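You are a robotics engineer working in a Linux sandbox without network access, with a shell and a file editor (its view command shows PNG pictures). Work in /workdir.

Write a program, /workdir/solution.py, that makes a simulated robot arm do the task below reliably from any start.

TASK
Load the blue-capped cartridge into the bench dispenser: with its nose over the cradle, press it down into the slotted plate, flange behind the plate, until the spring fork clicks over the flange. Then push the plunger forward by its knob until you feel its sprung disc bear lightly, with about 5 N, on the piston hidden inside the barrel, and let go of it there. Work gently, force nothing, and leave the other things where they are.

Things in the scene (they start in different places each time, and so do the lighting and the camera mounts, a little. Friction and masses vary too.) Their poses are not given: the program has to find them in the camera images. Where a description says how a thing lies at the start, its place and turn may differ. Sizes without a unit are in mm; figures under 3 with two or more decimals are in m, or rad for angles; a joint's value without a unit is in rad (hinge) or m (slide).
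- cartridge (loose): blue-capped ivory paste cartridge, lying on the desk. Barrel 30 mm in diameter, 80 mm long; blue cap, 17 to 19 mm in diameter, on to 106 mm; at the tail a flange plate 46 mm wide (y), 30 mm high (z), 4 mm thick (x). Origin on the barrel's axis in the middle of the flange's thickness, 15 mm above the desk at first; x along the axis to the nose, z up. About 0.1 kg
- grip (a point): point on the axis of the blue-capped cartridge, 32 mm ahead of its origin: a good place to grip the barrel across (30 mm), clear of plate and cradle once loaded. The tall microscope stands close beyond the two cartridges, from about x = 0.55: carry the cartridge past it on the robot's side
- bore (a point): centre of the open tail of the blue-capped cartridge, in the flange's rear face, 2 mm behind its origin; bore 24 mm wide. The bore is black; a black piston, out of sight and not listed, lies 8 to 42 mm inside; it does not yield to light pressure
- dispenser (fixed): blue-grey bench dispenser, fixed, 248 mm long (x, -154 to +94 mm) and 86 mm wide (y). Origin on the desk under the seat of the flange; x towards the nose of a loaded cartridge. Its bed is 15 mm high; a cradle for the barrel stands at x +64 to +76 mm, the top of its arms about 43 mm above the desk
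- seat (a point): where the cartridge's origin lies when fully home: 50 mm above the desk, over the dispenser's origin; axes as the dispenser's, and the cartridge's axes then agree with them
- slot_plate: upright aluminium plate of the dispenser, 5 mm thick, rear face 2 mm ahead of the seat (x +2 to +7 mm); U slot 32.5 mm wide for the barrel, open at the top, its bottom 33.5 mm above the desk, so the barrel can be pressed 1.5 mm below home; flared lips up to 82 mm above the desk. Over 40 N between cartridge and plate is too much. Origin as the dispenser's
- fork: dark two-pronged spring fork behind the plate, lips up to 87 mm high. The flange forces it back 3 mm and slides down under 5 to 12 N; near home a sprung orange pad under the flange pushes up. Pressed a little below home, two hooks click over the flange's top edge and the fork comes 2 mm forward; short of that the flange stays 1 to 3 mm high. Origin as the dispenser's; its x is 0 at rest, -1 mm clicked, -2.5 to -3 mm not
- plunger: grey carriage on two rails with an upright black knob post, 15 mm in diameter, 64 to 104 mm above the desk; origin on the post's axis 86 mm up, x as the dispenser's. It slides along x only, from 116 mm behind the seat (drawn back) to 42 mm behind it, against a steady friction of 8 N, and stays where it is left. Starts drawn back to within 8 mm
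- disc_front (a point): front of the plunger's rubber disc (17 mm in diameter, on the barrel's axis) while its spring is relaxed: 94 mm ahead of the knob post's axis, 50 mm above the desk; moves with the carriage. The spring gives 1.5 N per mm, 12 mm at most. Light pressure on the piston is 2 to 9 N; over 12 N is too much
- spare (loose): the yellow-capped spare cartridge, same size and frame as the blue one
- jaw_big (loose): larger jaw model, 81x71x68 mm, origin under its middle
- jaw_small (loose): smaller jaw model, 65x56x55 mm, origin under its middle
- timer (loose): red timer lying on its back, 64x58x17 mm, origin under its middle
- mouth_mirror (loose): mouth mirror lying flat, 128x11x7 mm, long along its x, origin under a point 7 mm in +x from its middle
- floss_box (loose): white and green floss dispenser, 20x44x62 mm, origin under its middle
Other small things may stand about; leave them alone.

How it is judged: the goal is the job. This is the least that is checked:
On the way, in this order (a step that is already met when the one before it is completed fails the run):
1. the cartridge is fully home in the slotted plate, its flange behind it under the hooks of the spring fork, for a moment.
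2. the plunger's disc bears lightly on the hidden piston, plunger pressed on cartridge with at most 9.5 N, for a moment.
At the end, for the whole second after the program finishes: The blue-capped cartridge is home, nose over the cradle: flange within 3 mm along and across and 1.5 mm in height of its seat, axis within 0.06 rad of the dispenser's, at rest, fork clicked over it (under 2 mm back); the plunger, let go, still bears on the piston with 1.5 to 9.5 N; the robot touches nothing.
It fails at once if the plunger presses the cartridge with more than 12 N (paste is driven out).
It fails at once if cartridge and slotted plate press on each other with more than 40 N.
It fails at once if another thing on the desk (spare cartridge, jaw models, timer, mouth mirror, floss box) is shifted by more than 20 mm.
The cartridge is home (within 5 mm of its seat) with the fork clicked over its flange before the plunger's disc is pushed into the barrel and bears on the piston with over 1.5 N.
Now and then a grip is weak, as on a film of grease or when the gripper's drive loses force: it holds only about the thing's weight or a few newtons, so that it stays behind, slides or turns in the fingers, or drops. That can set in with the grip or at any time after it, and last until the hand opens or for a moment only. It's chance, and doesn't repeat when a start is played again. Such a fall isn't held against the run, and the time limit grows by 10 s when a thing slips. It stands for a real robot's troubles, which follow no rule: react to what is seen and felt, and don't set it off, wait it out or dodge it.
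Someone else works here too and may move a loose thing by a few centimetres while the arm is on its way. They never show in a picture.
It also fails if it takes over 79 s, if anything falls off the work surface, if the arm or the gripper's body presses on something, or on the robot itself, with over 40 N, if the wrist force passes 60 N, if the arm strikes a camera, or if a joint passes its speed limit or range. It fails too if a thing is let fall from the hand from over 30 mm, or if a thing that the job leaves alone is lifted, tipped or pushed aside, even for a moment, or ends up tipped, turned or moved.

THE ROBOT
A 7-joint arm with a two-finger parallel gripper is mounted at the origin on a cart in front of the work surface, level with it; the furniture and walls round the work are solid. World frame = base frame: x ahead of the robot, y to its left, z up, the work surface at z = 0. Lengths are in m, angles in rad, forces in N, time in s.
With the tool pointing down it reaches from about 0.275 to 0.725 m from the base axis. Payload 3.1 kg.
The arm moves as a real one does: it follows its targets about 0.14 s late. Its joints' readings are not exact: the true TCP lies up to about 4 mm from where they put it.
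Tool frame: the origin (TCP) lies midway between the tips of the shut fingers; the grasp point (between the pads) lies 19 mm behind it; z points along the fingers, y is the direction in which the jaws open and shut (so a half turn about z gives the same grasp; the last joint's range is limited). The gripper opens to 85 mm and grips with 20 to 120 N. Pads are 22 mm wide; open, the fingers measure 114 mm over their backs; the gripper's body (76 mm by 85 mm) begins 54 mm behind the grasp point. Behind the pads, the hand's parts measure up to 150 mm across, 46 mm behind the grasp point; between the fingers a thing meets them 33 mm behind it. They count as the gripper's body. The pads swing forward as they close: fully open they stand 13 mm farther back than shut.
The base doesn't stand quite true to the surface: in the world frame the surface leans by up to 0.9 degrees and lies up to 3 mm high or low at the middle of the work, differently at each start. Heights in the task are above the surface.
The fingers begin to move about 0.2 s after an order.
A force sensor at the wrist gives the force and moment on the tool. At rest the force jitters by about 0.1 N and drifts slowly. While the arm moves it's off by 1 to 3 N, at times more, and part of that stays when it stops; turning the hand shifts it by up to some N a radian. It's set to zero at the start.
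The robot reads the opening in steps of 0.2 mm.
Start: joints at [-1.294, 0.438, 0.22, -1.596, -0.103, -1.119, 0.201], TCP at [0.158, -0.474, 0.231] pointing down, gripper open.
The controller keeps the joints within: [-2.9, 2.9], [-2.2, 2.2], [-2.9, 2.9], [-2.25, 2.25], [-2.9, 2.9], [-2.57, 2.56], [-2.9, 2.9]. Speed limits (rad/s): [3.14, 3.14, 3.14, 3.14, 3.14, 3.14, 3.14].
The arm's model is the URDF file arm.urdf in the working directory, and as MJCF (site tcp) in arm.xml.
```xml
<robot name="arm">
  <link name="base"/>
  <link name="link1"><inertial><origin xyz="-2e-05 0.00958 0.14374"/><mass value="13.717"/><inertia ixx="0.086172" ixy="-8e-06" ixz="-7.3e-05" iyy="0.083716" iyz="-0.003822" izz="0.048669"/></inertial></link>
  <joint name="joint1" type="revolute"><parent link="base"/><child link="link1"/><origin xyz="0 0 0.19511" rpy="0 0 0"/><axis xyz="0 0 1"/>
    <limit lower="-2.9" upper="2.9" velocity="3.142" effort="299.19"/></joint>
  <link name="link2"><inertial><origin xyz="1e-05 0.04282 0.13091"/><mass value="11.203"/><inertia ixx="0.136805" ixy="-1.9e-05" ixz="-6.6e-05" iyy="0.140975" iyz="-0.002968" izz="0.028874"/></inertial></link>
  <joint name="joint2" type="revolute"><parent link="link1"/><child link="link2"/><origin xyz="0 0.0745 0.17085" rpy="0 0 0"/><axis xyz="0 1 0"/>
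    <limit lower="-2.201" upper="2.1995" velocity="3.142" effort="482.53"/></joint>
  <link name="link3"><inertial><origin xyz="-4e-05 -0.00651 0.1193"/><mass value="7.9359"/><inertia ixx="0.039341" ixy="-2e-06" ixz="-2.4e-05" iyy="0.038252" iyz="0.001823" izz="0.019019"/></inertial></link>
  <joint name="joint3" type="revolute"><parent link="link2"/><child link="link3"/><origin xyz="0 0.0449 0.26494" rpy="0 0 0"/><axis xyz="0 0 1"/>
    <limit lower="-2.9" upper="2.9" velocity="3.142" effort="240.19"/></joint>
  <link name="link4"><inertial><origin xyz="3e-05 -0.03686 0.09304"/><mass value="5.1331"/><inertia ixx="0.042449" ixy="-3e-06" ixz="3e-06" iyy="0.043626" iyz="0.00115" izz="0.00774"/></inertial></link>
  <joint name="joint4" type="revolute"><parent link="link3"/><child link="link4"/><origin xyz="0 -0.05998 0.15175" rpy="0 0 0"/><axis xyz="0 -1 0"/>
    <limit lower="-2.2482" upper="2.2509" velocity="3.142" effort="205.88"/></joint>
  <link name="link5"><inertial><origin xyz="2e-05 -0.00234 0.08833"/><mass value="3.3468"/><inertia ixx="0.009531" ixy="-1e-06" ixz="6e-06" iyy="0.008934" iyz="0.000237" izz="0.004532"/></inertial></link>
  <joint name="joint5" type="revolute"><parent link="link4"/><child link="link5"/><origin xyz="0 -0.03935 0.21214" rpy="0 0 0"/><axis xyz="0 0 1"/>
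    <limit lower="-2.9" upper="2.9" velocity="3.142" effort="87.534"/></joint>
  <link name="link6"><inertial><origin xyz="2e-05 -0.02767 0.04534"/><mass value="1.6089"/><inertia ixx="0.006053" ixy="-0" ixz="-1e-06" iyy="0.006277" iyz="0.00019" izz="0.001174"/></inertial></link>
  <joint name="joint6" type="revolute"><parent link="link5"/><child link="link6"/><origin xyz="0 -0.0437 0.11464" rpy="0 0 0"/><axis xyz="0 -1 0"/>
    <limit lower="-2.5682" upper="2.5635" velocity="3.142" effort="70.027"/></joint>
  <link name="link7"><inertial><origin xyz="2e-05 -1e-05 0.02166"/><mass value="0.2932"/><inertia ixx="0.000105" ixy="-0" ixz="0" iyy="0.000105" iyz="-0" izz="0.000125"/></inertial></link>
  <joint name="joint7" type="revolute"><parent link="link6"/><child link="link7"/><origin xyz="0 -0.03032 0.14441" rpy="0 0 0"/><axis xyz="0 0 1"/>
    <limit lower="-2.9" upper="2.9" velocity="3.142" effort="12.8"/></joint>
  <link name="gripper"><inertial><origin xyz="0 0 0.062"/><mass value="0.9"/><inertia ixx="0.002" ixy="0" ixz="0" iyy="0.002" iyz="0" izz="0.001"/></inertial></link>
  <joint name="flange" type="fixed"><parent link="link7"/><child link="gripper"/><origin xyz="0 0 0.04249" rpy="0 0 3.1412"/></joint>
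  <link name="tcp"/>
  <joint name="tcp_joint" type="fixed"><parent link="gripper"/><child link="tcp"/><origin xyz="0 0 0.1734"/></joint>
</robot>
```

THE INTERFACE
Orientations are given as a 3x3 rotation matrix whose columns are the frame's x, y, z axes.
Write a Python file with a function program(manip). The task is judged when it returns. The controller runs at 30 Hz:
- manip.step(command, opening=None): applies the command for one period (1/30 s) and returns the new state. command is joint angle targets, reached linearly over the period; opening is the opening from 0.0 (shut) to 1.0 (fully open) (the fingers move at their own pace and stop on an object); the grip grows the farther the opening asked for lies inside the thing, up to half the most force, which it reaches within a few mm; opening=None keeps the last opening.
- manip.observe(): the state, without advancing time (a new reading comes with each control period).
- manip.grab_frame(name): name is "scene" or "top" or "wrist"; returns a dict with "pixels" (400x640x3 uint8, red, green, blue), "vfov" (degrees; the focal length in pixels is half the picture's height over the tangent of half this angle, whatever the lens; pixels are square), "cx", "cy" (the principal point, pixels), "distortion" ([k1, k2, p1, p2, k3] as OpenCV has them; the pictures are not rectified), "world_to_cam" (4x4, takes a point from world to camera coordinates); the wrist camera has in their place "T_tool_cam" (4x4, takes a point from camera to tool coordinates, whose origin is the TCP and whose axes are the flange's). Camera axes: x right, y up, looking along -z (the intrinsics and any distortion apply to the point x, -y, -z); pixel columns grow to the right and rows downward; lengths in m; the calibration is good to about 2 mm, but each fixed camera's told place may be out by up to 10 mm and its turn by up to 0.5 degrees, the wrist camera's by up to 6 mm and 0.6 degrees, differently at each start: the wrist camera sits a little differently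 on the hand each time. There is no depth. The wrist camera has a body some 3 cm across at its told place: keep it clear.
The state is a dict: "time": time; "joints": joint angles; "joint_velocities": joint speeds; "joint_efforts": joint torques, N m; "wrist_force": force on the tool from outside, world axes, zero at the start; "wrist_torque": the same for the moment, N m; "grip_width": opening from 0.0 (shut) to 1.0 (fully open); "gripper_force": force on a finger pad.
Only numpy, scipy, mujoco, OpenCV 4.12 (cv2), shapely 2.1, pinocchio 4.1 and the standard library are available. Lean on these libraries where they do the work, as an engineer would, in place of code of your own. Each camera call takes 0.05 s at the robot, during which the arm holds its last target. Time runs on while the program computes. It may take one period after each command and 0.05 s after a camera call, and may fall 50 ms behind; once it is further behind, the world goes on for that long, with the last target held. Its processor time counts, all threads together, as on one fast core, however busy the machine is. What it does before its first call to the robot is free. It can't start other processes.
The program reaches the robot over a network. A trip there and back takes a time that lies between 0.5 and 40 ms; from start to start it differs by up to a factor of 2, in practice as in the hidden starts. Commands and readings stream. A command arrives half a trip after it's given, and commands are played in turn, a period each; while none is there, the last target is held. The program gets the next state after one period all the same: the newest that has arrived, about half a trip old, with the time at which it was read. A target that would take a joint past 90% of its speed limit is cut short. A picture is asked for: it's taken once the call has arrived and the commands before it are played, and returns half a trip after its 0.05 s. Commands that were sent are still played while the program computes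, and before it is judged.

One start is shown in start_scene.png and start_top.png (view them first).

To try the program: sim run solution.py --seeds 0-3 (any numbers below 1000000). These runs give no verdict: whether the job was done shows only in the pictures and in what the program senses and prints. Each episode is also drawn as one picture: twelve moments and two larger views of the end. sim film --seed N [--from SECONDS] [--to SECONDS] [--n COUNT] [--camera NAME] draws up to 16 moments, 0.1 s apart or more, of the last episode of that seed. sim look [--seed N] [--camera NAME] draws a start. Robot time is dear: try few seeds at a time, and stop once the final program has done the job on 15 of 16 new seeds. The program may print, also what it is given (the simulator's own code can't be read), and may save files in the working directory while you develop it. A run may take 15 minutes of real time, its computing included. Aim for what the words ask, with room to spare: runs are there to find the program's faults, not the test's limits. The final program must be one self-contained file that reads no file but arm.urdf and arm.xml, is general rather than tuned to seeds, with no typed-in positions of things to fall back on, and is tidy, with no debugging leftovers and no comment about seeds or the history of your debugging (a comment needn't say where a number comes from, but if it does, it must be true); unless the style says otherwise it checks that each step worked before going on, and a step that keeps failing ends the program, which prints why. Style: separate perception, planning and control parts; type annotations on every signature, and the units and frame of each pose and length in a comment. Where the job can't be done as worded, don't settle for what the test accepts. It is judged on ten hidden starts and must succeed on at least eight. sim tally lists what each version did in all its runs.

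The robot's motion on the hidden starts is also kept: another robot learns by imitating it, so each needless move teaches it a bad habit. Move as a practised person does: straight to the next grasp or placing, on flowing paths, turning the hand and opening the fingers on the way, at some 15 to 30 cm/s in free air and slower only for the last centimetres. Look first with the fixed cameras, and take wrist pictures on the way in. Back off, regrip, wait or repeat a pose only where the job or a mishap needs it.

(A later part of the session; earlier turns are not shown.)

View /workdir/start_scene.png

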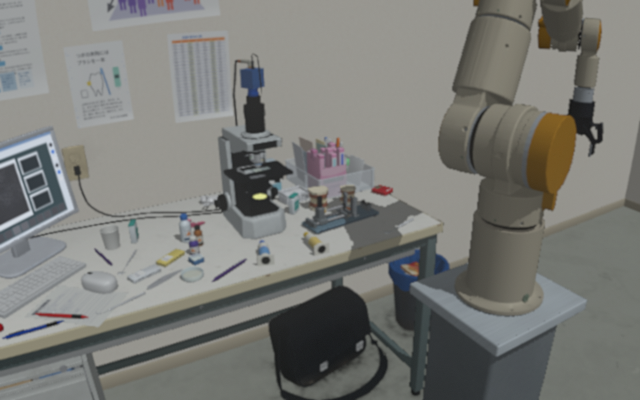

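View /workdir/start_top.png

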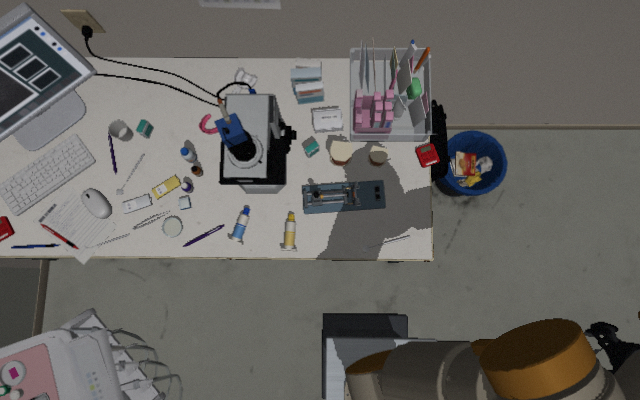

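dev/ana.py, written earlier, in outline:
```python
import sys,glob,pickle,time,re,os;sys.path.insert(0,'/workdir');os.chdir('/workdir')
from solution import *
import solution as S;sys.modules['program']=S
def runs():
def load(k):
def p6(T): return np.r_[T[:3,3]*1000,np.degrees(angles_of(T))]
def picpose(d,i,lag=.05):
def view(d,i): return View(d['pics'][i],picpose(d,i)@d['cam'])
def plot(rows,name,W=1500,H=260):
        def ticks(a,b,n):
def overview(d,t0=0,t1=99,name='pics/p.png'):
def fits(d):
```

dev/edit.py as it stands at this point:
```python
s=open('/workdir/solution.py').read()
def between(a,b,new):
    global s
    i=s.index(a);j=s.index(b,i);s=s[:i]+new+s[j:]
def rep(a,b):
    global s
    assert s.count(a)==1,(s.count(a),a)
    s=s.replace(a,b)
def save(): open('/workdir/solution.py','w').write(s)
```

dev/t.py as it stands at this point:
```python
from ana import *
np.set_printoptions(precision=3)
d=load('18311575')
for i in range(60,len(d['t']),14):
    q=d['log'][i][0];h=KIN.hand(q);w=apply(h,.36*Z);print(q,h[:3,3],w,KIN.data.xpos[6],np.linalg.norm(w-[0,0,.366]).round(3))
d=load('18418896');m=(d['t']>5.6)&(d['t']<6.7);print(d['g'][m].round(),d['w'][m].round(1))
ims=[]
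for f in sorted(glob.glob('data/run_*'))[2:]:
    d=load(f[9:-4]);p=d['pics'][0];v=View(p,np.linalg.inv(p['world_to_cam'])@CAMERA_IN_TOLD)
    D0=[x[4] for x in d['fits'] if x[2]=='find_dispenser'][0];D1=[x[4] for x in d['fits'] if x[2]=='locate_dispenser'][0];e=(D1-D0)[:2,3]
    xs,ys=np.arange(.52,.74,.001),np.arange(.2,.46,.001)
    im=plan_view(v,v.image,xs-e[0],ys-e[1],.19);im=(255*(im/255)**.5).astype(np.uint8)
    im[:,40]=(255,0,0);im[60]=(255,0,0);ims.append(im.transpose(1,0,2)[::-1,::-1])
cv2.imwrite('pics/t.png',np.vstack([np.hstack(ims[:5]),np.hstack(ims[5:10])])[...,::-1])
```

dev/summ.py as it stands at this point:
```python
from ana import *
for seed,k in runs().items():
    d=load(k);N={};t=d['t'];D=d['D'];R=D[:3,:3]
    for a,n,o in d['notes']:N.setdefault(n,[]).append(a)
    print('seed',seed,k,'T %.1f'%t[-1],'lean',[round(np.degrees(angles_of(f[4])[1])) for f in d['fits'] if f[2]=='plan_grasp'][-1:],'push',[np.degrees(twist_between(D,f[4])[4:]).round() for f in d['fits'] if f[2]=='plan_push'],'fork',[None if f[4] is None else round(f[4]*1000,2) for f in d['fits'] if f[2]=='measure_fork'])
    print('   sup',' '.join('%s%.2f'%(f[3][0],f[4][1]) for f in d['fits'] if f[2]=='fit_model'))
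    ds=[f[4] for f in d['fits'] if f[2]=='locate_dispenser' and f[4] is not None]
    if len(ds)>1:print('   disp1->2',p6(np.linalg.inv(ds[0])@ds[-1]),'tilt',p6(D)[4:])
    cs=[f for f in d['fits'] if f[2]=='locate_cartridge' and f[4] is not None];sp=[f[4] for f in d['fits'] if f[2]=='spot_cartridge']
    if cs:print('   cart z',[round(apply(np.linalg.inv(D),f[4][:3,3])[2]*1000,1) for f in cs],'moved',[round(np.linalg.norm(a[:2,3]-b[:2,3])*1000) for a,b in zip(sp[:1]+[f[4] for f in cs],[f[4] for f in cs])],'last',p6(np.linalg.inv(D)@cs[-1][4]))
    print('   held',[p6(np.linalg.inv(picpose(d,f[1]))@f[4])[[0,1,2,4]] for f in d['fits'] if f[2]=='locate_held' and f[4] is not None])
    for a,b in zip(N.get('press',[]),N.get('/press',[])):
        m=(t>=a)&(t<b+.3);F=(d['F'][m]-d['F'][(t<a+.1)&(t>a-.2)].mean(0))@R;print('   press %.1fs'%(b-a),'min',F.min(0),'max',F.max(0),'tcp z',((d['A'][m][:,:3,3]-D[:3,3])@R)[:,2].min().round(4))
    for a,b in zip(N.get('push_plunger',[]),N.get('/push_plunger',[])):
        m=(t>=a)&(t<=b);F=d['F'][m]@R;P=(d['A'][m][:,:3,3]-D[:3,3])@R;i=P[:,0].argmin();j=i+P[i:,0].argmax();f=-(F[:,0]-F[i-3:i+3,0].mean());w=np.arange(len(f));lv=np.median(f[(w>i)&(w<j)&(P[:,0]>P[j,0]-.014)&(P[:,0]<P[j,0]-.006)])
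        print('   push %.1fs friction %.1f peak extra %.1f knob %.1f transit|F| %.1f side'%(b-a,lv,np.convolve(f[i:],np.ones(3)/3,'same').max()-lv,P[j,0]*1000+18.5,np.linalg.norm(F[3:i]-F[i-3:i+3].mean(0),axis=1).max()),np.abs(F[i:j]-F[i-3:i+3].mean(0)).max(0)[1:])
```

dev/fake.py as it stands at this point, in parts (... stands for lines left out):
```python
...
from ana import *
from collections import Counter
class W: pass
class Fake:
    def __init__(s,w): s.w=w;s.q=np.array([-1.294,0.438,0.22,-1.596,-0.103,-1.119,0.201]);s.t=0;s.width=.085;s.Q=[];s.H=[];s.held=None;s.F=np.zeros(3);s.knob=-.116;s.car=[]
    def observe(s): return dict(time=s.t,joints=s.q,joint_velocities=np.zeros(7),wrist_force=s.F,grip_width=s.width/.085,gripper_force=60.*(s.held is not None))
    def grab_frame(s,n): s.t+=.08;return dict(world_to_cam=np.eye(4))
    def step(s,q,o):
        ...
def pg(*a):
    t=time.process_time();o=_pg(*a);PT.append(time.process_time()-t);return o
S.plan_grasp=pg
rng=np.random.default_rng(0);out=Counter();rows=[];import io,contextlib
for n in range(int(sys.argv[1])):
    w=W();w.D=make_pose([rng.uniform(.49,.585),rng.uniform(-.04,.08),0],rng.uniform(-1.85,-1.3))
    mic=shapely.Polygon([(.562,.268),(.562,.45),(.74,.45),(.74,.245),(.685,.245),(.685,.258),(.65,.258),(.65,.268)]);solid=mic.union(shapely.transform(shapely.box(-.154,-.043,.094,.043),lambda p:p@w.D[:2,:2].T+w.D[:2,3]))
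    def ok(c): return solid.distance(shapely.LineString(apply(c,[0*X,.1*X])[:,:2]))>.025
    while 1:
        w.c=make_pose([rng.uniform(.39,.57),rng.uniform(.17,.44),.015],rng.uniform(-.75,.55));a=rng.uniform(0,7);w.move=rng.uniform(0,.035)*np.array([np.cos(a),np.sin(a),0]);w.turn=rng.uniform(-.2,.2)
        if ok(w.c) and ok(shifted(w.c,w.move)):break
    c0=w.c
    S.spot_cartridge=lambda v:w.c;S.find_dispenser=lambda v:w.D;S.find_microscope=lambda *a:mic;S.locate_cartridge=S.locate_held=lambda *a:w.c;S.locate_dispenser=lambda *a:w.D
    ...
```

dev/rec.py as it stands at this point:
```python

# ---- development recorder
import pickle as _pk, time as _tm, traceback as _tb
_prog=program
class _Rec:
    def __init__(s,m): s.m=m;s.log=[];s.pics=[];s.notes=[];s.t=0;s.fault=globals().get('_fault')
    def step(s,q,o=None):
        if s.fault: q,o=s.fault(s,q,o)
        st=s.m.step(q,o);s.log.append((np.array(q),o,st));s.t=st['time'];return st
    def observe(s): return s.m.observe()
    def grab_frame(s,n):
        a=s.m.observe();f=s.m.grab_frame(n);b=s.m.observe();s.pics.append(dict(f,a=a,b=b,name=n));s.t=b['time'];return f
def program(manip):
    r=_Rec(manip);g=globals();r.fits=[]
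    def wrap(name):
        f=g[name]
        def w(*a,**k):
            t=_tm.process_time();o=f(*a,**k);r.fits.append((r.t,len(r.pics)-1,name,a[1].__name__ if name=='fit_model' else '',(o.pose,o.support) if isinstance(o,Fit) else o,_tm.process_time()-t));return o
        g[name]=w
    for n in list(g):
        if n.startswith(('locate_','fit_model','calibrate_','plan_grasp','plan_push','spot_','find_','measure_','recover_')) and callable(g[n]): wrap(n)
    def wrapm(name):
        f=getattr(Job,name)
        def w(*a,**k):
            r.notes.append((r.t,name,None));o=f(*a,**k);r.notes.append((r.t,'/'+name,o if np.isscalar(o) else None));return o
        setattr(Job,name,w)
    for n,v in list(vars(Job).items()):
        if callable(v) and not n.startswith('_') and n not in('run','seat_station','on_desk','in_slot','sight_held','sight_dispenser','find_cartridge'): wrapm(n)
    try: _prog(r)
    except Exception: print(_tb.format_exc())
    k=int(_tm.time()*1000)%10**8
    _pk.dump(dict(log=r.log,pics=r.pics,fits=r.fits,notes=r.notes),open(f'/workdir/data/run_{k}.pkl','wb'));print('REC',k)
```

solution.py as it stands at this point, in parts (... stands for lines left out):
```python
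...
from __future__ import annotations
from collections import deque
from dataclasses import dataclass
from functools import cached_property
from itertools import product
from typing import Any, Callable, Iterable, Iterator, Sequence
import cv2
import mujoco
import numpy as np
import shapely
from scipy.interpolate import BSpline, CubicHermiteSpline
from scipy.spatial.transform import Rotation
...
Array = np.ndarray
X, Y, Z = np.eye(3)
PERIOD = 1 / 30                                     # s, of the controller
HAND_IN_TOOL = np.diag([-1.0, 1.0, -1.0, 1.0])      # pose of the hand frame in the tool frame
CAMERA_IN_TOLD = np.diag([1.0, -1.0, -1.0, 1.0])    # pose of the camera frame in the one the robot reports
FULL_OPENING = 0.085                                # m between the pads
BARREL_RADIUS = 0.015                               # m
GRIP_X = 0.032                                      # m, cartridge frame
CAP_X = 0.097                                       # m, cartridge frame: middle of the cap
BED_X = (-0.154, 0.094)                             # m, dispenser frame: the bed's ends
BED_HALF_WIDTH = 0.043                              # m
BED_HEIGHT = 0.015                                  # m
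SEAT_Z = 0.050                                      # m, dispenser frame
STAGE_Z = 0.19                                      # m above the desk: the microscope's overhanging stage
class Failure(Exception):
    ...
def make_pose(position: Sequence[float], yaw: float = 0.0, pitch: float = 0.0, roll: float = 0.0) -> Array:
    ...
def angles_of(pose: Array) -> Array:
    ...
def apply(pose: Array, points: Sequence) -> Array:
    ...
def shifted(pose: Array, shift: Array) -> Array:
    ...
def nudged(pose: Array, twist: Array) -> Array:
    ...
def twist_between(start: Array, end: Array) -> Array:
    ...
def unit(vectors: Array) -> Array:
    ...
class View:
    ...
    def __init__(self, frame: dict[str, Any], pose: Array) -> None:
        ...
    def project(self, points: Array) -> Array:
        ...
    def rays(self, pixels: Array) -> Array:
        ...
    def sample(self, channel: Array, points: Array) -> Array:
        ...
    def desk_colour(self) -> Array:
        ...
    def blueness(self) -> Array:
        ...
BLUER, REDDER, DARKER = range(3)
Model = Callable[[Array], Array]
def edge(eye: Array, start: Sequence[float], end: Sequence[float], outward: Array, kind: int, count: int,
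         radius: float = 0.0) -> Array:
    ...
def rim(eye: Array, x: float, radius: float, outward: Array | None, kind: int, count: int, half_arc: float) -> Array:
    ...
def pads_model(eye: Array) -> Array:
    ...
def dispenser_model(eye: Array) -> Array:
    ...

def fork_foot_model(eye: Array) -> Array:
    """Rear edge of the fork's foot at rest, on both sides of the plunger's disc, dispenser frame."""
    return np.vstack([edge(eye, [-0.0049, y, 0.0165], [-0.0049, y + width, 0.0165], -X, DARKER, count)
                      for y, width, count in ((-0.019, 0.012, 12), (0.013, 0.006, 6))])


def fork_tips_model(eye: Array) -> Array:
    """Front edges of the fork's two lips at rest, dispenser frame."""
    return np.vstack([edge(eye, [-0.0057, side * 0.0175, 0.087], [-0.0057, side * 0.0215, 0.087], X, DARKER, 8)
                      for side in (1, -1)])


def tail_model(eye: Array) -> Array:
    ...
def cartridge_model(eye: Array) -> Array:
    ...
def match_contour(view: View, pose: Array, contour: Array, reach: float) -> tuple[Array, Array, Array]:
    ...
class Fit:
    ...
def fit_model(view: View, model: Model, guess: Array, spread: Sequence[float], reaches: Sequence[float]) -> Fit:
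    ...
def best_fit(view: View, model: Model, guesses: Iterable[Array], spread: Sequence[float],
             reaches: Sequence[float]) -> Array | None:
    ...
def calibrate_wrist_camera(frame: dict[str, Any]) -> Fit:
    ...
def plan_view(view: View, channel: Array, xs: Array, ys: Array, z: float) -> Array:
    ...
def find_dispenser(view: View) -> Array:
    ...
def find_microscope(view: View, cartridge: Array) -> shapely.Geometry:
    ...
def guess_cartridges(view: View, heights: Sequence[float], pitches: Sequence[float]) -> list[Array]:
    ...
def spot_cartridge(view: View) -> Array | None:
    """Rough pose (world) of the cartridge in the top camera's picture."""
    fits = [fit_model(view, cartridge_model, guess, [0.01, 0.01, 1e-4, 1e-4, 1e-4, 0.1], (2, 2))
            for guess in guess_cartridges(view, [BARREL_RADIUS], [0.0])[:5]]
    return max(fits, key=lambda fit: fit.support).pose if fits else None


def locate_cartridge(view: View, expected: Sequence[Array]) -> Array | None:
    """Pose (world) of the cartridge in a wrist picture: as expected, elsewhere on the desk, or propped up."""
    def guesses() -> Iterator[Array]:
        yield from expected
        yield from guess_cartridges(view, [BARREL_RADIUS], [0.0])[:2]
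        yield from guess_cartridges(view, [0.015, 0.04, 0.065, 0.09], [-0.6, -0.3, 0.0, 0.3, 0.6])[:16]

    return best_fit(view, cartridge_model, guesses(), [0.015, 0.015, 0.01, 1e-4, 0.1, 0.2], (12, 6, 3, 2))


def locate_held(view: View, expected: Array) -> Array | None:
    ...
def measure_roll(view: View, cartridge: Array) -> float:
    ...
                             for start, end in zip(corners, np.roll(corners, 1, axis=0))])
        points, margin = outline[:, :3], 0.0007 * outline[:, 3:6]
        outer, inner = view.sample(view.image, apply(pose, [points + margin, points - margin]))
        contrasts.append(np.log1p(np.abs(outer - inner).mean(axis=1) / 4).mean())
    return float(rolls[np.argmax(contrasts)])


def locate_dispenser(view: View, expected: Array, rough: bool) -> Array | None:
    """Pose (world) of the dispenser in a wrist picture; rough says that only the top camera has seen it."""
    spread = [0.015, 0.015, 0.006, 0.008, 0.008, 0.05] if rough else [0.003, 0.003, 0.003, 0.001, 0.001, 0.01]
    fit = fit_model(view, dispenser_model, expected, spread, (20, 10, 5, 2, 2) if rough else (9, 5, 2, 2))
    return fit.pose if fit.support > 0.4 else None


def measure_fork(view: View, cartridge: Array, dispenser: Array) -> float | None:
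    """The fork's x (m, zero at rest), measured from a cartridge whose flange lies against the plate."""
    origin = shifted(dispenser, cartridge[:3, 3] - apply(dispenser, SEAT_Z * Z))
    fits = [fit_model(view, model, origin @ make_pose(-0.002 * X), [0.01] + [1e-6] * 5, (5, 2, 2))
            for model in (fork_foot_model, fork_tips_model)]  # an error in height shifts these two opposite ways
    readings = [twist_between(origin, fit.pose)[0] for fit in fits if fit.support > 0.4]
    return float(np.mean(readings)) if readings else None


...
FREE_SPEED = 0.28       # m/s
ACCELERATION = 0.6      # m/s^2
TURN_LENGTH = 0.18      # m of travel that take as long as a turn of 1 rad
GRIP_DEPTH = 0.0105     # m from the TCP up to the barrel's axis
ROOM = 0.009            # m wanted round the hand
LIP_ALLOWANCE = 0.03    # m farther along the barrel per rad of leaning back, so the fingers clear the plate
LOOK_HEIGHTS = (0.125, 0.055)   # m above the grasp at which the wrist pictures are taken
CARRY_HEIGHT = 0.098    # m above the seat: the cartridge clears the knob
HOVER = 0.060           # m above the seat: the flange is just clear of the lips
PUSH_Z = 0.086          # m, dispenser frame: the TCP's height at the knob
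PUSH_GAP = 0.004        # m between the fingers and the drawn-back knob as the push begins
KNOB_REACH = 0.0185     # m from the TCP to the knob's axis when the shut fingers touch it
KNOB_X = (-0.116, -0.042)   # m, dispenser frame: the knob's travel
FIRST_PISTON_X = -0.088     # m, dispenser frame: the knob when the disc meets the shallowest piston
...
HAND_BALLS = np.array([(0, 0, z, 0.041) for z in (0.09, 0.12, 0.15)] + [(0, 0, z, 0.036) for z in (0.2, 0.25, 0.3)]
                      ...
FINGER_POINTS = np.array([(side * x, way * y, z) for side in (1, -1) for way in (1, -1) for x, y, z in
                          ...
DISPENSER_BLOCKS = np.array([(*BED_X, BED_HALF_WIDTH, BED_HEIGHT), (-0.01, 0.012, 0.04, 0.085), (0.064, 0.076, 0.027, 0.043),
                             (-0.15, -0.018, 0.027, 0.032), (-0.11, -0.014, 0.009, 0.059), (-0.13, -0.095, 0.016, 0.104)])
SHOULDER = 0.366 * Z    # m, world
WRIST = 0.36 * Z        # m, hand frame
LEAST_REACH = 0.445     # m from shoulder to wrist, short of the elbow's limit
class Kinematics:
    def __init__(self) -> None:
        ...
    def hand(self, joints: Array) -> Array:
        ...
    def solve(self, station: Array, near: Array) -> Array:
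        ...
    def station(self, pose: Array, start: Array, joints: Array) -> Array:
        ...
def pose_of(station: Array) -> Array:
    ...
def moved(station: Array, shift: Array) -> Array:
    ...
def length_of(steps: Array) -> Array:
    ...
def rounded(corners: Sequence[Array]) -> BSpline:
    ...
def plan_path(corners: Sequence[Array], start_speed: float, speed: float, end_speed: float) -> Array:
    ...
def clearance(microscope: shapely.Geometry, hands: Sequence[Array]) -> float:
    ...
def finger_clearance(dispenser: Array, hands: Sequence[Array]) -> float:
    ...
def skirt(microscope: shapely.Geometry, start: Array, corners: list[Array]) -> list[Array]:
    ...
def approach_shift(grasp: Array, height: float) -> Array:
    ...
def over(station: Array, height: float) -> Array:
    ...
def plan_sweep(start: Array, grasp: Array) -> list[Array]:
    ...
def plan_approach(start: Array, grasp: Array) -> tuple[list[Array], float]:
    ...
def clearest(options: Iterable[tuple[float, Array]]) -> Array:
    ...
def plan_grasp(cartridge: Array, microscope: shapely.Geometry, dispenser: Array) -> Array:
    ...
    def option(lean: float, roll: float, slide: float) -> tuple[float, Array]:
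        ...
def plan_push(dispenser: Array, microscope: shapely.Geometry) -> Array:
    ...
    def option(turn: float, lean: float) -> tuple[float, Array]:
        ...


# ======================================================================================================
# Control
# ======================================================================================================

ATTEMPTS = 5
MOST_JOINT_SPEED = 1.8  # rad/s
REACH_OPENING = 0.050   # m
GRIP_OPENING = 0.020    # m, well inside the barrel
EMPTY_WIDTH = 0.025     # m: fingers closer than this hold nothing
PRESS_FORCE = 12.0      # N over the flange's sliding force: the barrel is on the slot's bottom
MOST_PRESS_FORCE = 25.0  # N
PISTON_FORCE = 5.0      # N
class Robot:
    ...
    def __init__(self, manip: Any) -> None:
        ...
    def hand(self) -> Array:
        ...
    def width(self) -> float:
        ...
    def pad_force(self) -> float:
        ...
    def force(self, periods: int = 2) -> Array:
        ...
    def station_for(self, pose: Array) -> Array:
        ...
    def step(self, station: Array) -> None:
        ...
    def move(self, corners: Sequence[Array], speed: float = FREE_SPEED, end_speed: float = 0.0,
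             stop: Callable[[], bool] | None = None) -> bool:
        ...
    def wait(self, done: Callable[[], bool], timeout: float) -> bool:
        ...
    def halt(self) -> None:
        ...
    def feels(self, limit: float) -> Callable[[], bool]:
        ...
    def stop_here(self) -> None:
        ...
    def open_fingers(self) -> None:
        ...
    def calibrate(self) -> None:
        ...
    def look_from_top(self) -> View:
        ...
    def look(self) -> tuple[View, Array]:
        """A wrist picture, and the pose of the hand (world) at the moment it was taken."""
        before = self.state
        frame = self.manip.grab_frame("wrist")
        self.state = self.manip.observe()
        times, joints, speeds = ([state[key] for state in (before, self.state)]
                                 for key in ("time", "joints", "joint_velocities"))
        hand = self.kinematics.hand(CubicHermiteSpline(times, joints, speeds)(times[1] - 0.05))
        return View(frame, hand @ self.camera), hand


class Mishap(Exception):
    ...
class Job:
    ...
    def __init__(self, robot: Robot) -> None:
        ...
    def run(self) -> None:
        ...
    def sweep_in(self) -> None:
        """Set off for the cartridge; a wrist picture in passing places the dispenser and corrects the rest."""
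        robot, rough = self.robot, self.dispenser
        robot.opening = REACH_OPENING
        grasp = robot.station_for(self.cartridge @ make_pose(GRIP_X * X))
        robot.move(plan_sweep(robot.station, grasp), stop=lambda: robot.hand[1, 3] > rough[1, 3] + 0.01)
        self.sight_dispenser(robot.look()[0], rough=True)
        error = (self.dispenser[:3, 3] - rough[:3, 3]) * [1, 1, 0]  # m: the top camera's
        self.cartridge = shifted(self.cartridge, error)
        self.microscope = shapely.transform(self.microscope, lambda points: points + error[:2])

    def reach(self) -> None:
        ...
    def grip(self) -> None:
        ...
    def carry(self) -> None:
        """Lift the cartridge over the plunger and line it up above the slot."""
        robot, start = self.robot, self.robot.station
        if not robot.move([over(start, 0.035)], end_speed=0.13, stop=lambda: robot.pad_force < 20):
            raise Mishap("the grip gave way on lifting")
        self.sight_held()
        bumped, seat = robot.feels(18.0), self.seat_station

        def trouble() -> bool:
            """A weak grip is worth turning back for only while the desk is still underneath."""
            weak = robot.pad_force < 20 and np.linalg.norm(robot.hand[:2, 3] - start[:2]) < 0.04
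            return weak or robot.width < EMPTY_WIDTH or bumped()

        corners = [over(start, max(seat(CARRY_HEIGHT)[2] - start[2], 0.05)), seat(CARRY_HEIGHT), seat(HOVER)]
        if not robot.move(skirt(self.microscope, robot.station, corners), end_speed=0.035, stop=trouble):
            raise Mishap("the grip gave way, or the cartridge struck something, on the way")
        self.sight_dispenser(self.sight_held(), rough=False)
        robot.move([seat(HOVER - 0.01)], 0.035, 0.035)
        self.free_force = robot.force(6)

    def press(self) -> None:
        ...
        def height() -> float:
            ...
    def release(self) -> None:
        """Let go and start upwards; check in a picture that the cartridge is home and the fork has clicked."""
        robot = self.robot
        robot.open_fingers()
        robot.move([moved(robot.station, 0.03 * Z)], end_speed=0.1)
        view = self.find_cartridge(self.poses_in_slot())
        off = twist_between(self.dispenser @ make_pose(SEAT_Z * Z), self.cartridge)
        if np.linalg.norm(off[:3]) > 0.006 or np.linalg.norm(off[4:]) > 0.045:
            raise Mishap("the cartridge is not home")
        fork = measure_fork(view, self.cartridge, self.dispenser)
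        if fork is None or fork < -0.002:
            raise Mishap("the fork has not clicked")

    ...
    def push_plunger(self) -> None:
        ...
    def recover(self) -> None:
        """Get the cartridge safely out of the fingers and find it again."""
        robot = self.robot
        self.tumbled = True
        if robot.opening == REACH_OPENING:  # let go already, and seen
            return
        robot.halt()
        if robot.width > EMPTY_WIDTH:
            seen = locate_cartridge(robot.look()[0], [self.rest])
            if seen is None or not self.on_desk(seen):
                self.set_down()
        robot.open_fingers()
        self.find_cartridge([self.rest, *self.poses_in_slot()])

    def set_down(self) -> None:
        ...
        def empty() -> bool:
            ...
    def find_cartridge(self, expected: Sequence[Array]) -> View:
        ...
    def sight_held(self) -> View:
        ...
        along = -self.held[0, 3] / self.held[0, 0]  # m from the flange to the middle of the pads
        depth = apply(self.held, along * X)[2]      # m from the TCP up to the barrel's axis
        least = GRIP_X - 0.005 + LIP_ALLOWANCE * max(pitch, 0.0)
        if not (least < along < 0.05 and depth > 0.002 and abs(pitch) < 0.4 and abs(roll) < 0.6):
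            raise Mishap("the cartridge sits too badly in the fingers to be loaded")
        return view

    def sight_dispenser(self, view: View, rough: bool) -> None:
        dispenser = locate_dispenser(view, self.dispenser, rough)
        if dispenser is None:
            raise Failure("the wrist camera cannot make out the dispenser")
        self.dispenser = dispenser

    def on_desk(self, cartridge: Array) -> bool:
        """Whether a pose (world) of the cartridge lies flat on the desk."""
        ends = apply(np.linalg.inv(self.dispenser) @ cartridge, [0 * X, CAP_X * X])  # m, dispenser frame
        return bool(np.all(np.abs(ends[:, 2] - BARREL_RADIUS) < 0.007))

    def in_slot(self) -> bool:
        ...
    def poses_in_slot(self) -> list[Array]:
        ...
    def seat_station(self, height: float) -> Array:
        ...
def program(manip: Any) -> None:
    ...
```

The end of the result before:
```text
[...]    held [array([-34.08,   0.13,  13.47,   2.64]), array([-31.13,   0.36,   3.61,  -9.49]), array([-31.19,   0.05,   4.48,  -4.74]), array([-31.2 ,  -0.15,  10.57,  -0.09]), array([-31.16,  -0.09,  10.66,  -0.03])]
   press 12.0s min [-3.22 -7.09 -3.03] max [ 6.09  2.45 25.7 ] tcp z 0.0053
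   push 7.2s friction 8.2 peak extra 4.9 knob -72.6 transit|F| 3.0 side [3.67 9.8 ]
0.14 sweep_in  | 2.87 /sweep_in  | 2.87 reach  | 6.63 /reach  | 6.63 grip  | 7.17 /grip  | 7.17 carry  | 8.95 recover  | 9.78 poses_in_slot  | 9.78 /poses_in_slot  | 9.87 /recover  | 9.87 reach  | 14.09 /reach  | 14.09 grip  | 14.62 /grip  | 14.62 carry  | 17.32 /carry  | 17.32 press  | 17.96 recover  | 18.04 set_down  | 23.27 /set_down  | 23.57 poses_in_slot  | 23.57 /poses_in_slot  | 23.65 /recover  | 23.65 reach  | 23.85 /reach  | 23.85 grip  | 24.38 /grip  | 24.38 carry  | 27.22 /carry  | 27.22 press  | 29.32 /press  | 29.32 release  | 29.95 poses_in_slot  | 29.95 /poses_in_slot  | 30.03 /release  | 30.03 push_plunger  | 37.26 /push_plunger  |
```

```bash
cd /workdir; python3 dev/ana.py 11 | grep -v 'sup 0\.[0-4]' | head -30
```

View /workdir/pics/m11.png

```text
   0.14 pic1 pads_model sup 0.98 20ms [ 6.23  2.19  0.75 -0.32 -0.03  0.07] inhand 
   0.14 pic1 cartridge_model sup 0.80 11ms [482.29 255.94  15.    -5.58   0.    -0.  ] inhand 
   0.14 pic1 dispenser_model sup 0.91 12ms [ 518.17   22.06   -0.01 -103.34    0.     -0.  ] inhand 
   2.87 pic2 dispenser_model sup 0.77 18ms [ 537.05   26.53   -5.72 -102.86   -1.21    0.74] inhand 
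   3.85 pic3 cartridge_model sup 1.00 15ms [500.38 259.45   7.82  -4.86  -1.26  -0.01] inhand 
   4.47 pic4 cartridge_model sup 1.00 19ms [498.72 257.34  10.02  -5.21  -0.96  -0.  ] inhand 
   7.62 pic5 tail_model sup 0.95 16ms [497.39 256.59  28.36  -5.41  -1.33  -0.02] inhand [-34.08   0.13  13.47  -0.03   2.64  -0.02]
   9.87 pic6 cartridge_model sup 0.92 16ms [404.14  94.6   12.76 -21.78  -7.32  -0.14] inhand 
   11.28 pic7 cartridge_model sup 0.91 12ms [402.06  98.25  11.55 -21.63  -3.92  -0.16] inhand 
   11.89 pic8 cartridge_model sup 0.93 13ms [402.89  96.65  11.71 -22.47  -5.44  -0.09] inhand 
   15.07 pic9 tail_model sup 0.93 14ms [398.66  95.2   25.86 -22.9   -5.46  -0.41] inhand [-31.13   0.36   3.61  -0.51  -9.49   0.09]
   16.80 pic10 tail_model sup 0.93 15ms [ 532.9    34.69  115.12 -101.1     2.94    0.67] inhand [-31.19   0.05   4.48   0.07  -4.74   0.01]
   16.80 pic10 dispenser_model sup 0.62 19ms [ 536.12   26.52   -1.58 -103.39   -1.17    0.75] inhand 
   23.65 pic12 cartridge_model sup 0.84 44ms [483.43 256.63  12.    -5.39  -1.33  -0.  ] inhand 
   24.83 pic13 tail_model sup 0.93 14ms [483.12 256.52  30.57  -5.01  -1.48  -0.01] inhand [-31.2   -0.15  10.57   0.34  -0.09   0.01]
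   26.80 pic14 tail_model sup 0.93 11ms [ 534.82   34.54  119.98 -102.37   -1.67    0.96] inhand [-31.16  -0.09  10.66   0.37  -0.03   0.01]
   26.80 pic14 dispenser_model sup 0.76 20ms [ 534.96   20.74   -1.98 -103.35   -1.15    0.76] inhand 
   30.03 pic15 cartridge_model sup 0.71 11ms [ 534.46   20.59   50.51 -103.5    -0.49    0.76] inhand 
   30.03 pic15 cartridge_model sup 0.70 15ms [ 534.46   20.61   50.55 -103.5    -0.44    0.75] inhand 
   30.03 pic15 cartridge_model sup 0.70 16ms [ 534.45   20.63   50.61 -103.48   -0.4     0.74] inhand 
   30.03 pic15 fork_foot_model sup 1.00 8ms [ 535.33   21.41    0.48 -103.35   -1.15    0.76] inhand 
   30.03 pic15 fork_tips_model sup 0.69 7ms [ 534.99   19.98    0.51 -103.35   -1.15    0.76] inhand 
0.14 sweep_in  | 2.87 /sweep_in  | 2.87 reach  | 6.63 /reach  | 6.63 grip  | 7.17 /grip  | 7.17 carry  | 8.95 recover  | 9.78 poses_in_slot  | 9.78 /poses_in_slot  | 9.87 /recover  | 9.87 reach  | 14.09 /reach  | 14.09 grip  | 14.62 /grip  | 14.62 carry  | 17.32 /carry  | 17.32 press  | 17.96 recover  | 18.04 set_down  | 23.27 /set_down  | 23.57 poses_in_slot  | 23.57 /poses_in_slot  | 23.65 /recover  | 23.65 reach  | 23.85 /reach  | 23.85 grip  | 24.38 /grip  | 24.38 carry  | 27.22 /carry  | 27.22 press  | 29.32 /press  | 29.32 release  | 29.95 poses_in_slot  | 29.95 /poses_in_slot  | 30.03 /release  | 30.03 push_plunger  | 37.26 /push_plunger  |
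```

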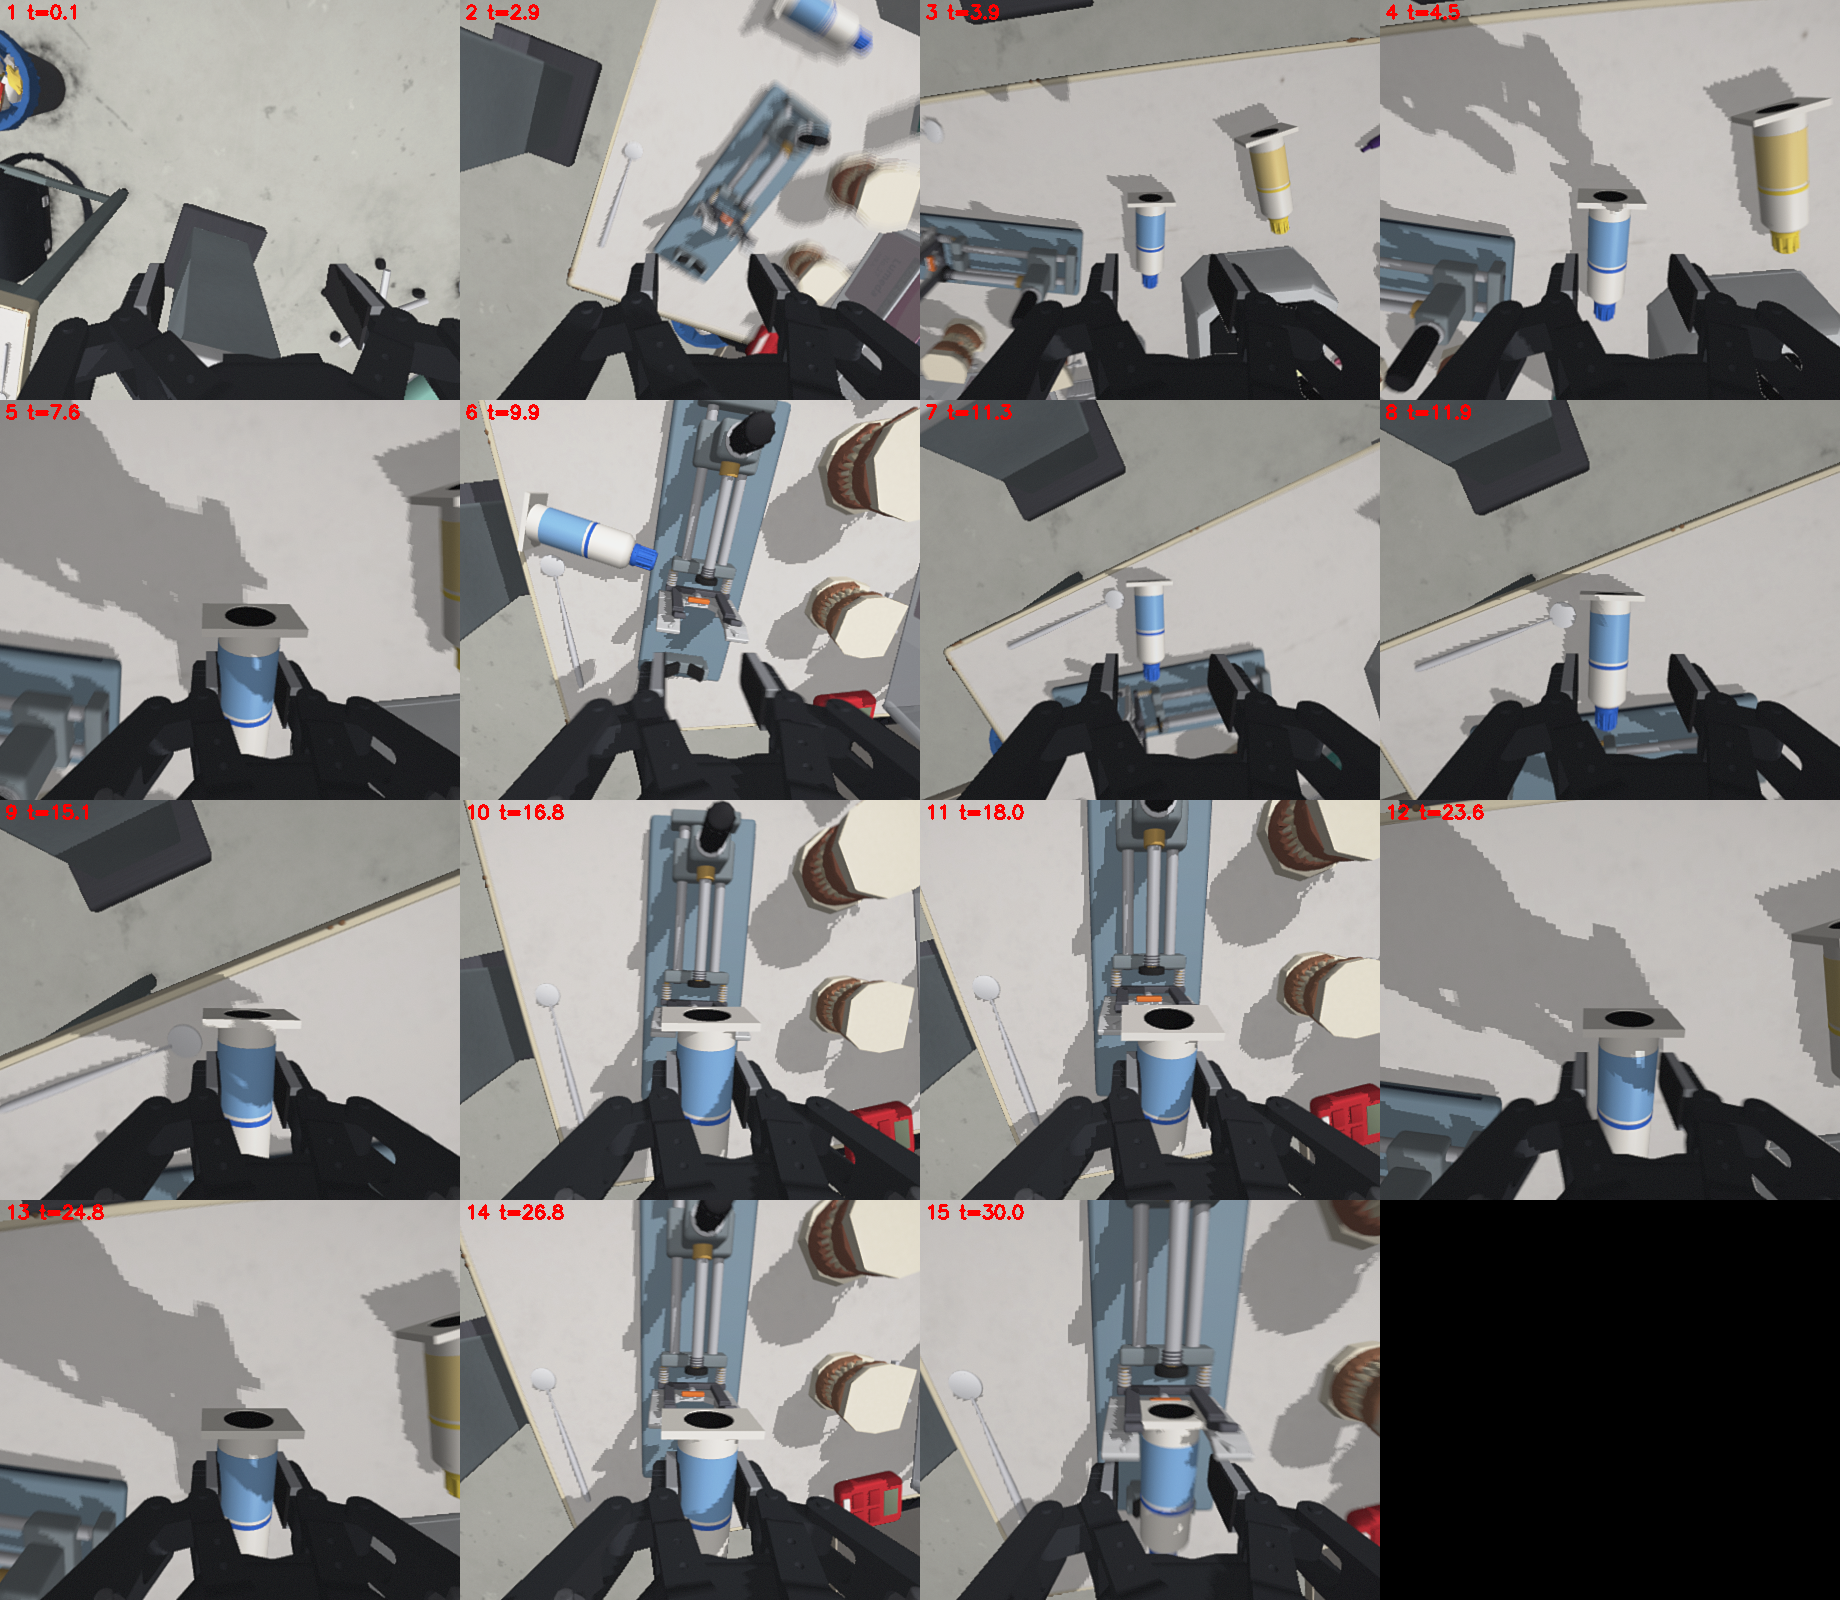

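```bash
cd /workdir; cat > dev/t.py <<'E'
from ana import *
base=S.dispenser_model
def rich(eye):
    p=[base(eye)]
    if eye[0]<-.03 and abs(eye[1])<.05:
        p+=[fork_foot_model(eye)]+[edge(eye,[-.0208,a,.030],[-.0208,b,.030],X,REDDER,n) for a,b,n in((-.019,-.01,8),(.014,.019,4))]
    return np.vstack(p)
def nopad(eye):
    k=rich(eye);return k[~((k[:,6]==REDDER)&(k[:,0]>-.01))]
for f in sorted(glob.glob('data/run_*'))[2:]:
    d=load(f[9:-4]);ds=[x for x in d['fits'] if x[2]=='locate_dispenser'];cs=[x for x in d['fits'] if x[2]=='locate_cartridge']
    if len(ds)<2 or not any(x[2]=='plan_push' for x in d['fits']):continue
    C=cs[-1][4];v0=View(d['pics'][ds[0][1]],picpose(d,ds[0][1],.059)@d['cam']);r=fit_model(v0,base,[x[4] for x in d['fits'] if x[2]=='find_dispenser'][0],[.015,.015,.006,.008,.008,.05],(20,10,5,2,2)).pose
    v=View(d['pics'][ds[-1][1]],picpose(d,ds[-1][1],.059)@d['cam']);print(f[9:-4],'rough',p6(np.linalg.inv(r)@C)[:5],p6(r)[5].round(2),end=' ')
    for m,s in((base,.001),(rich,.001),(rich,.004),(nopad,.004)):
        o=fit_model(v,m,r,[.004,.003,.003,s,s,.01],(12,6,3,2,2));print('|',p6(np.linalg.inv(o.pose)@C)[[0,1,2,4]],p6(o.pose)[5].round(2),round(o.support,2),end=' ')
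    print()
E
python3 dev/t.py
```

```text
17447595 rough [ 0.98  0.84 52.11 -0.18 -0.5 ] 0.4 | [ 0.87  0.75 51.   -0.5 ] 0.41 0.75 | [ 0.67  0.74 51.13 -0.5 ] 0.41 0.76 | [ 0.63  0.86 51.19 -0.55] 0.56 0.76 | [ 0.43  0.74 51.19 -0.69] 0.43 0.75 
17449119 rough [ 0.6   0.69 52.24 -0.08 -0.28] -0.41 | [ 1.21  0.79 50.51 -0.28] -0.41 0.76 | [ 1.03  0.8  50.67 -0.28] -0.41 0.76 | [ 1.05  0.8  50.65 -0.25] -0.41 0.76 | [ 0.73  0.82 50.79 -0.43] -0.4 0.73 
17451792 rough [-3.03 -0.4  50.82  0.54 -0.16] -0.57 | [ 0.53  0.06 50.23 -0.15] -0.58 0.75 | [ 0.14  0.06 50.42 -0.15] -0.58 0.8 | [ 0.19  0.08 50.4  -0.06] -0.54 0.8 | [ 0.02  0.08 50.35 -0.18] -0.56 0.75 
17455044 rough [-0.19 -0.07 52.6   0.36 -0.18] -0.01 | [ 0.63  0.58 52.01 -0.2 ] 0.0 0.78 | [ 0.47  0.57 52.13 -0.2 ] 0.0 0.82 | [ 0.38  0.66 52.24 -0.33] 0.11 0.82 | [ 0.22  0.59 52.24 -0.43] 0.03 0.78 
17571983 rough [-1.22  0.33 49.68  0.6  -0.31] 0.1 | [ 1.79  1.19 48.47 -0.32] 0.11 0.76 | [ 1.71  1.18 48.58 -0.32] 0.11 0.76 | [ 1.65  1.2  48.64 -0.44] 0.12 0.77 | [ 1.56  1.2  48.67 -0.5 ] 0.11 0.72 
17655440 rough [-2.03  0.2  49.9   0.55 -0.52] -0.61 | [ 1.32  0.84 49.01 -0.52] -0.61 0.75 | [ 1.24  0.84 49.1  -0.53] -0.61 0.78 | [ 1.17  0.85 49.21 -0.64] -0.59 0.78 | [ 1.    0.83 49.26 -0.72] -0.61 0.73 
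17808532 rough [-0.67  0.16 45.89  0.96 -0.54] -0.08 | [ 0.71  0.6  49.22 -0.54] -0.06 0.76 | [ 0.65  0.59 49.3  -0.55] -0.06 0.78 | [ 0.57  0.68 49.43 -0.68] 0.06 0.78 | [ 0.45  0.57 49.38 -0.73] -0.06 0.77 
18418896 rough [-2.04  0.73 51.89  0.56 -0.54] -0.58 | [ 1.22  0.49 50.53 -0.56] -0.58 0.78 | [ 1.1   0.48 50.64 -0.56] -0.58 0.78 | [ 1.02  0.49 50.75 -0.69] -0.57 0.78 | [ 0.82  0.49 50.78 -0.81] -0.57 0.76 
19188938 rough [ 2.41 -1.36 52.81 -0.35  0.33] 0.11 | [ 1.07  0.93 51.8   0.34] 0.11 0.76 | [ 0.54  0.92 52.    0.33] 0.11 0.78 | [ 0.54  0.92 52.    0.33] 0.1 0.78 | [ 0.39  0.98 51.94  0.27] 0.15 0.76 
19360494 rough [ 0.81 -0.1  52.18  0.35 -0.15] -0.87 | [ 1.38  0.16 49.83 -0.14] -0.87 0.79 | [ 1.4   0.15 49.84 -0.15] -0.87 0.75 | [ 1.41  0.15 49.84 -0.15] -0.87 0.75 | [ 1.3   0.13 49.86 -0.19] -0.89 0.67 
19475018 rough [ 4.15 -1.13 56.16  0.08  0.61] 0.75 | [ 1.41  0.68 52.06  0.59] 0.75 0.76 | [ 1.22  0.67 52.19  0.59] 0.75 0.8 | [ 1.02  0.73 52.45  0.31] 0.82 0.81 | [ 0.81  0.68 52.42  0.22] 0.75 0.77
```

```bash
cd /workdir/dev; python3 - <<'E'
from edit import *
rep('''def fork_tips_model(''','''def slot_model(eye: Array) -> Array:
    """The empty dispenser from above its slot, where the rails' front block and the fork's foot show too."""
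    block = [edge(eye, [-0.0208, y, 0.03], [-0.0208, y + width, 0.03], X, REDDER, count)
             for y, width, count in ((-0.019, 0.009, 10), (0.014, 0.005, 5))]
    return np.vstack([dispenser_model(eye), fork_foot_model(eye), *block])


def fork_tips_model(''')
between("def locate_dispenser(","def measure_fork(",'''def locate_dispenser(view: View, rough: Array) -> Array | None:
    """Pose (world) of the dispenser in a wrist picture taken in passing, from the top camera's rough pose."""
    fit = fit_model(view, dispenser_model, rough, [0.015, 0.015, 0.006, 0.008, 0.008, 0.05], (20, 10, 5, 2, 2))
    return fit.pose if fit.support > 0.4 else None


def locate_slot(view: View, expected: Array) -> Array | None:
    """Pose (world) of the dispenser in a wrist picture from above the slot, with the cartridge in hand."""
    fit = fit_model(view, slot_model, expected, [0.004, 0.003, 0.003, 0.004, 0.004, 0.01], (12, 6, 3, 2, 2))
    return fit.pose if fit.support > 0.5 else None


''')
rep("        self.sight_dispenser(robot.look()[0], rough=True)\n",'''        dispenser = locate_dispenser(robot.look()[0], rough)
        if dispenser is None:
            raise Failure("the wrist camera cannot make out the dispenser")
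        self.dispenser = dispenser
''')
rep("        self.sight_dispenser(self.sight_held(), rough=False)\n",'''        dispenser = locate_slot(self.sight_held(), self.dispenser)
        if dispenser is None:
            raise Mishap("the wrist camera cannot make out the slot")
        self.dispenser = dispenser
''')
between("    def sight_dispenser(","    def on_desk(","")
rep("(times[1] - 0.05))","(times[1] - PICTURE_AGE))")
rep("MOST_JOINT_SPEED = ","PICTURE_AGE = 0.059     # s from the middle of an exposure to the first reading after it\nMOST_JOINT_SPEED = ")
rep("- BARREL_RADIUS) < 0.007","- BARREL_RADIUS) < 0.012")
rep("robot.move([moved(robot.station, 0.03 * Z)], end_speed=0.1)","robot.move([moved(robot.station, 0.03 * Z)], end_speed=0.08)")
save()
t=open('ana.py').read().replace("f[2]=='locate_dispenser'","f[2] in('locate_dispenser','locate_slot')").replace("lag=.05","lag=.059");open('ana.py','w').write(t)
t=open('summ.py').read().replace("f[2]=='locate_dispenser'","f[2] in('locate_dispenser','locate_slot')").replace("[round(apply(np.linalg.inv(D),f[4][:3,3])[2]*1000,1)","[float(round(apply(np.linalg.inv(D),f[4][:3,3])[2]*1000,1))");open('summ.py','w').write(t)
t=open('fake.py').read().replace("S.locate_dispenser=","S.locate_dispenser=S.locate_slot=");open('fake.py','w').write(t)
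E
sed -i "s/'seat_station',/'seat_station','poses_in_slot',/" rec.py
cat > t.py <<'E'
from ana import *
rng=np.random.default_rng(0);W=[];Rr=[];DW=[];DR=[];SW=[];SR=[];G=[]
for f in sorted(glob.glob('data/run_*'))[2:]:
    d=load(f[9:-4])
    for x in d['fits']:
        if x[2]=='locate_cartridge' and x[4] is not None and x[1] in(3,4):
            v=view(d,x[1]);T=locate_cartridge(v,[x[4]])
            for _ in range(14):
                g=T@make_pose(rng.normal(0,[.012,.008,.002]),rng.normal(0,.12));o=fit_model(v,cartridge_model,g,[.015,.015,.01,1e-4,.1,.2],(12,6,3,2))
                (Rr if np.linalg.norm(o.pose[:3,3]-T[:3,3])<.0025 else W).append(o.support);c=locate_cartridge(v,[g]);G.append(99 if c is None else np.linalg.norm(c[:3,3]-T[:3,3])*1000)
    ds=[x for x in d['fits'] if x[2]=='locate_dispenser' and x[4] is not None]
    for x,A,B,m,sd,sp,re in [(ds[0],DR,DW,dispenser_model,[.012,.012,.003],[.015,.015,.006,.008,.008,.05],(20,10,5,2,2))]+[(ds[-1],SR,SW,slot_model,[.004,.002,.002],[.004,.003,.003,.004,.004,.01],(12,6,3,2,2))]*(len(ds)>1):
        v=view(d,x[1]);T=fit_model(v,m,x[4],sp,re).pose
        for _ in range(20):
            e=rng.normal(0,sd);o=fit_model(v,m,T@make_pose(e,rng.normal(0,.012)),sp,re)
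            (A if np.linalg.norm(o.pose[:3,3]-T[:3,3])<.0025 else B).append((o.support,np.abs(e[:2]).max()*1000,np.linalg.norm(o.pose[:3,3]-T[:3,3])*1000))
print('cart right',len(Rr),np.sort(Rr)[:8],'wrong',len(W),np.sort(W)[-10:],'final err',np.sort(G)[-8:])
for n,A,B in(('disp',DR,DW),('slot',SR,SW)):print(n,len(A),np.sort([a[0] for a in A])[:4],len(B),np.array(sorted(B)).T)
E
python3 t.py
```

```text
cart right 226 [0.3  0.31 0.33 0.39 0.6  0.88 0.92 0.93] wrong 138 [0.46 0.47 0.5  0.5  0.51 0.51 0.53 0.56 0.56 0.59] final err [0.24 0.24 0.27 0.36 0.45 0.52 1.95 2.36]
disp 256 [0.6  0.61 0.7  0.7 ] 24 [[ 0.08  0.09  0.11  0.12  0.12  0.14  0.14  0.16  0.2   0.25  0.48  0.48  0.52  0.52  0.53  0.54  0.54  0.55  0.56  0.57  0.58  0.58  0.59  0.62]
 [35.67 35.94 21.96 23.26 24.2  25.49 28.55 30.09 35.61 29.84 17.16 18.8  14.72 31.9  27.68 23.09 30.55 35.14 22.21 20.3  18.93 24.6  23.97 32.31]
 [43.86 25.4  15.98 39.03 29.95 10.56 34.05  9.56 30.12 45.08 13.15 13.04 14.45 24.03 23.92 25.65 25.35 26.33 13.08 25.34 25.39 25.32 14.46 17.98]]
slot 240 [0.73 0.73 0.73 0.73] 0 []
```

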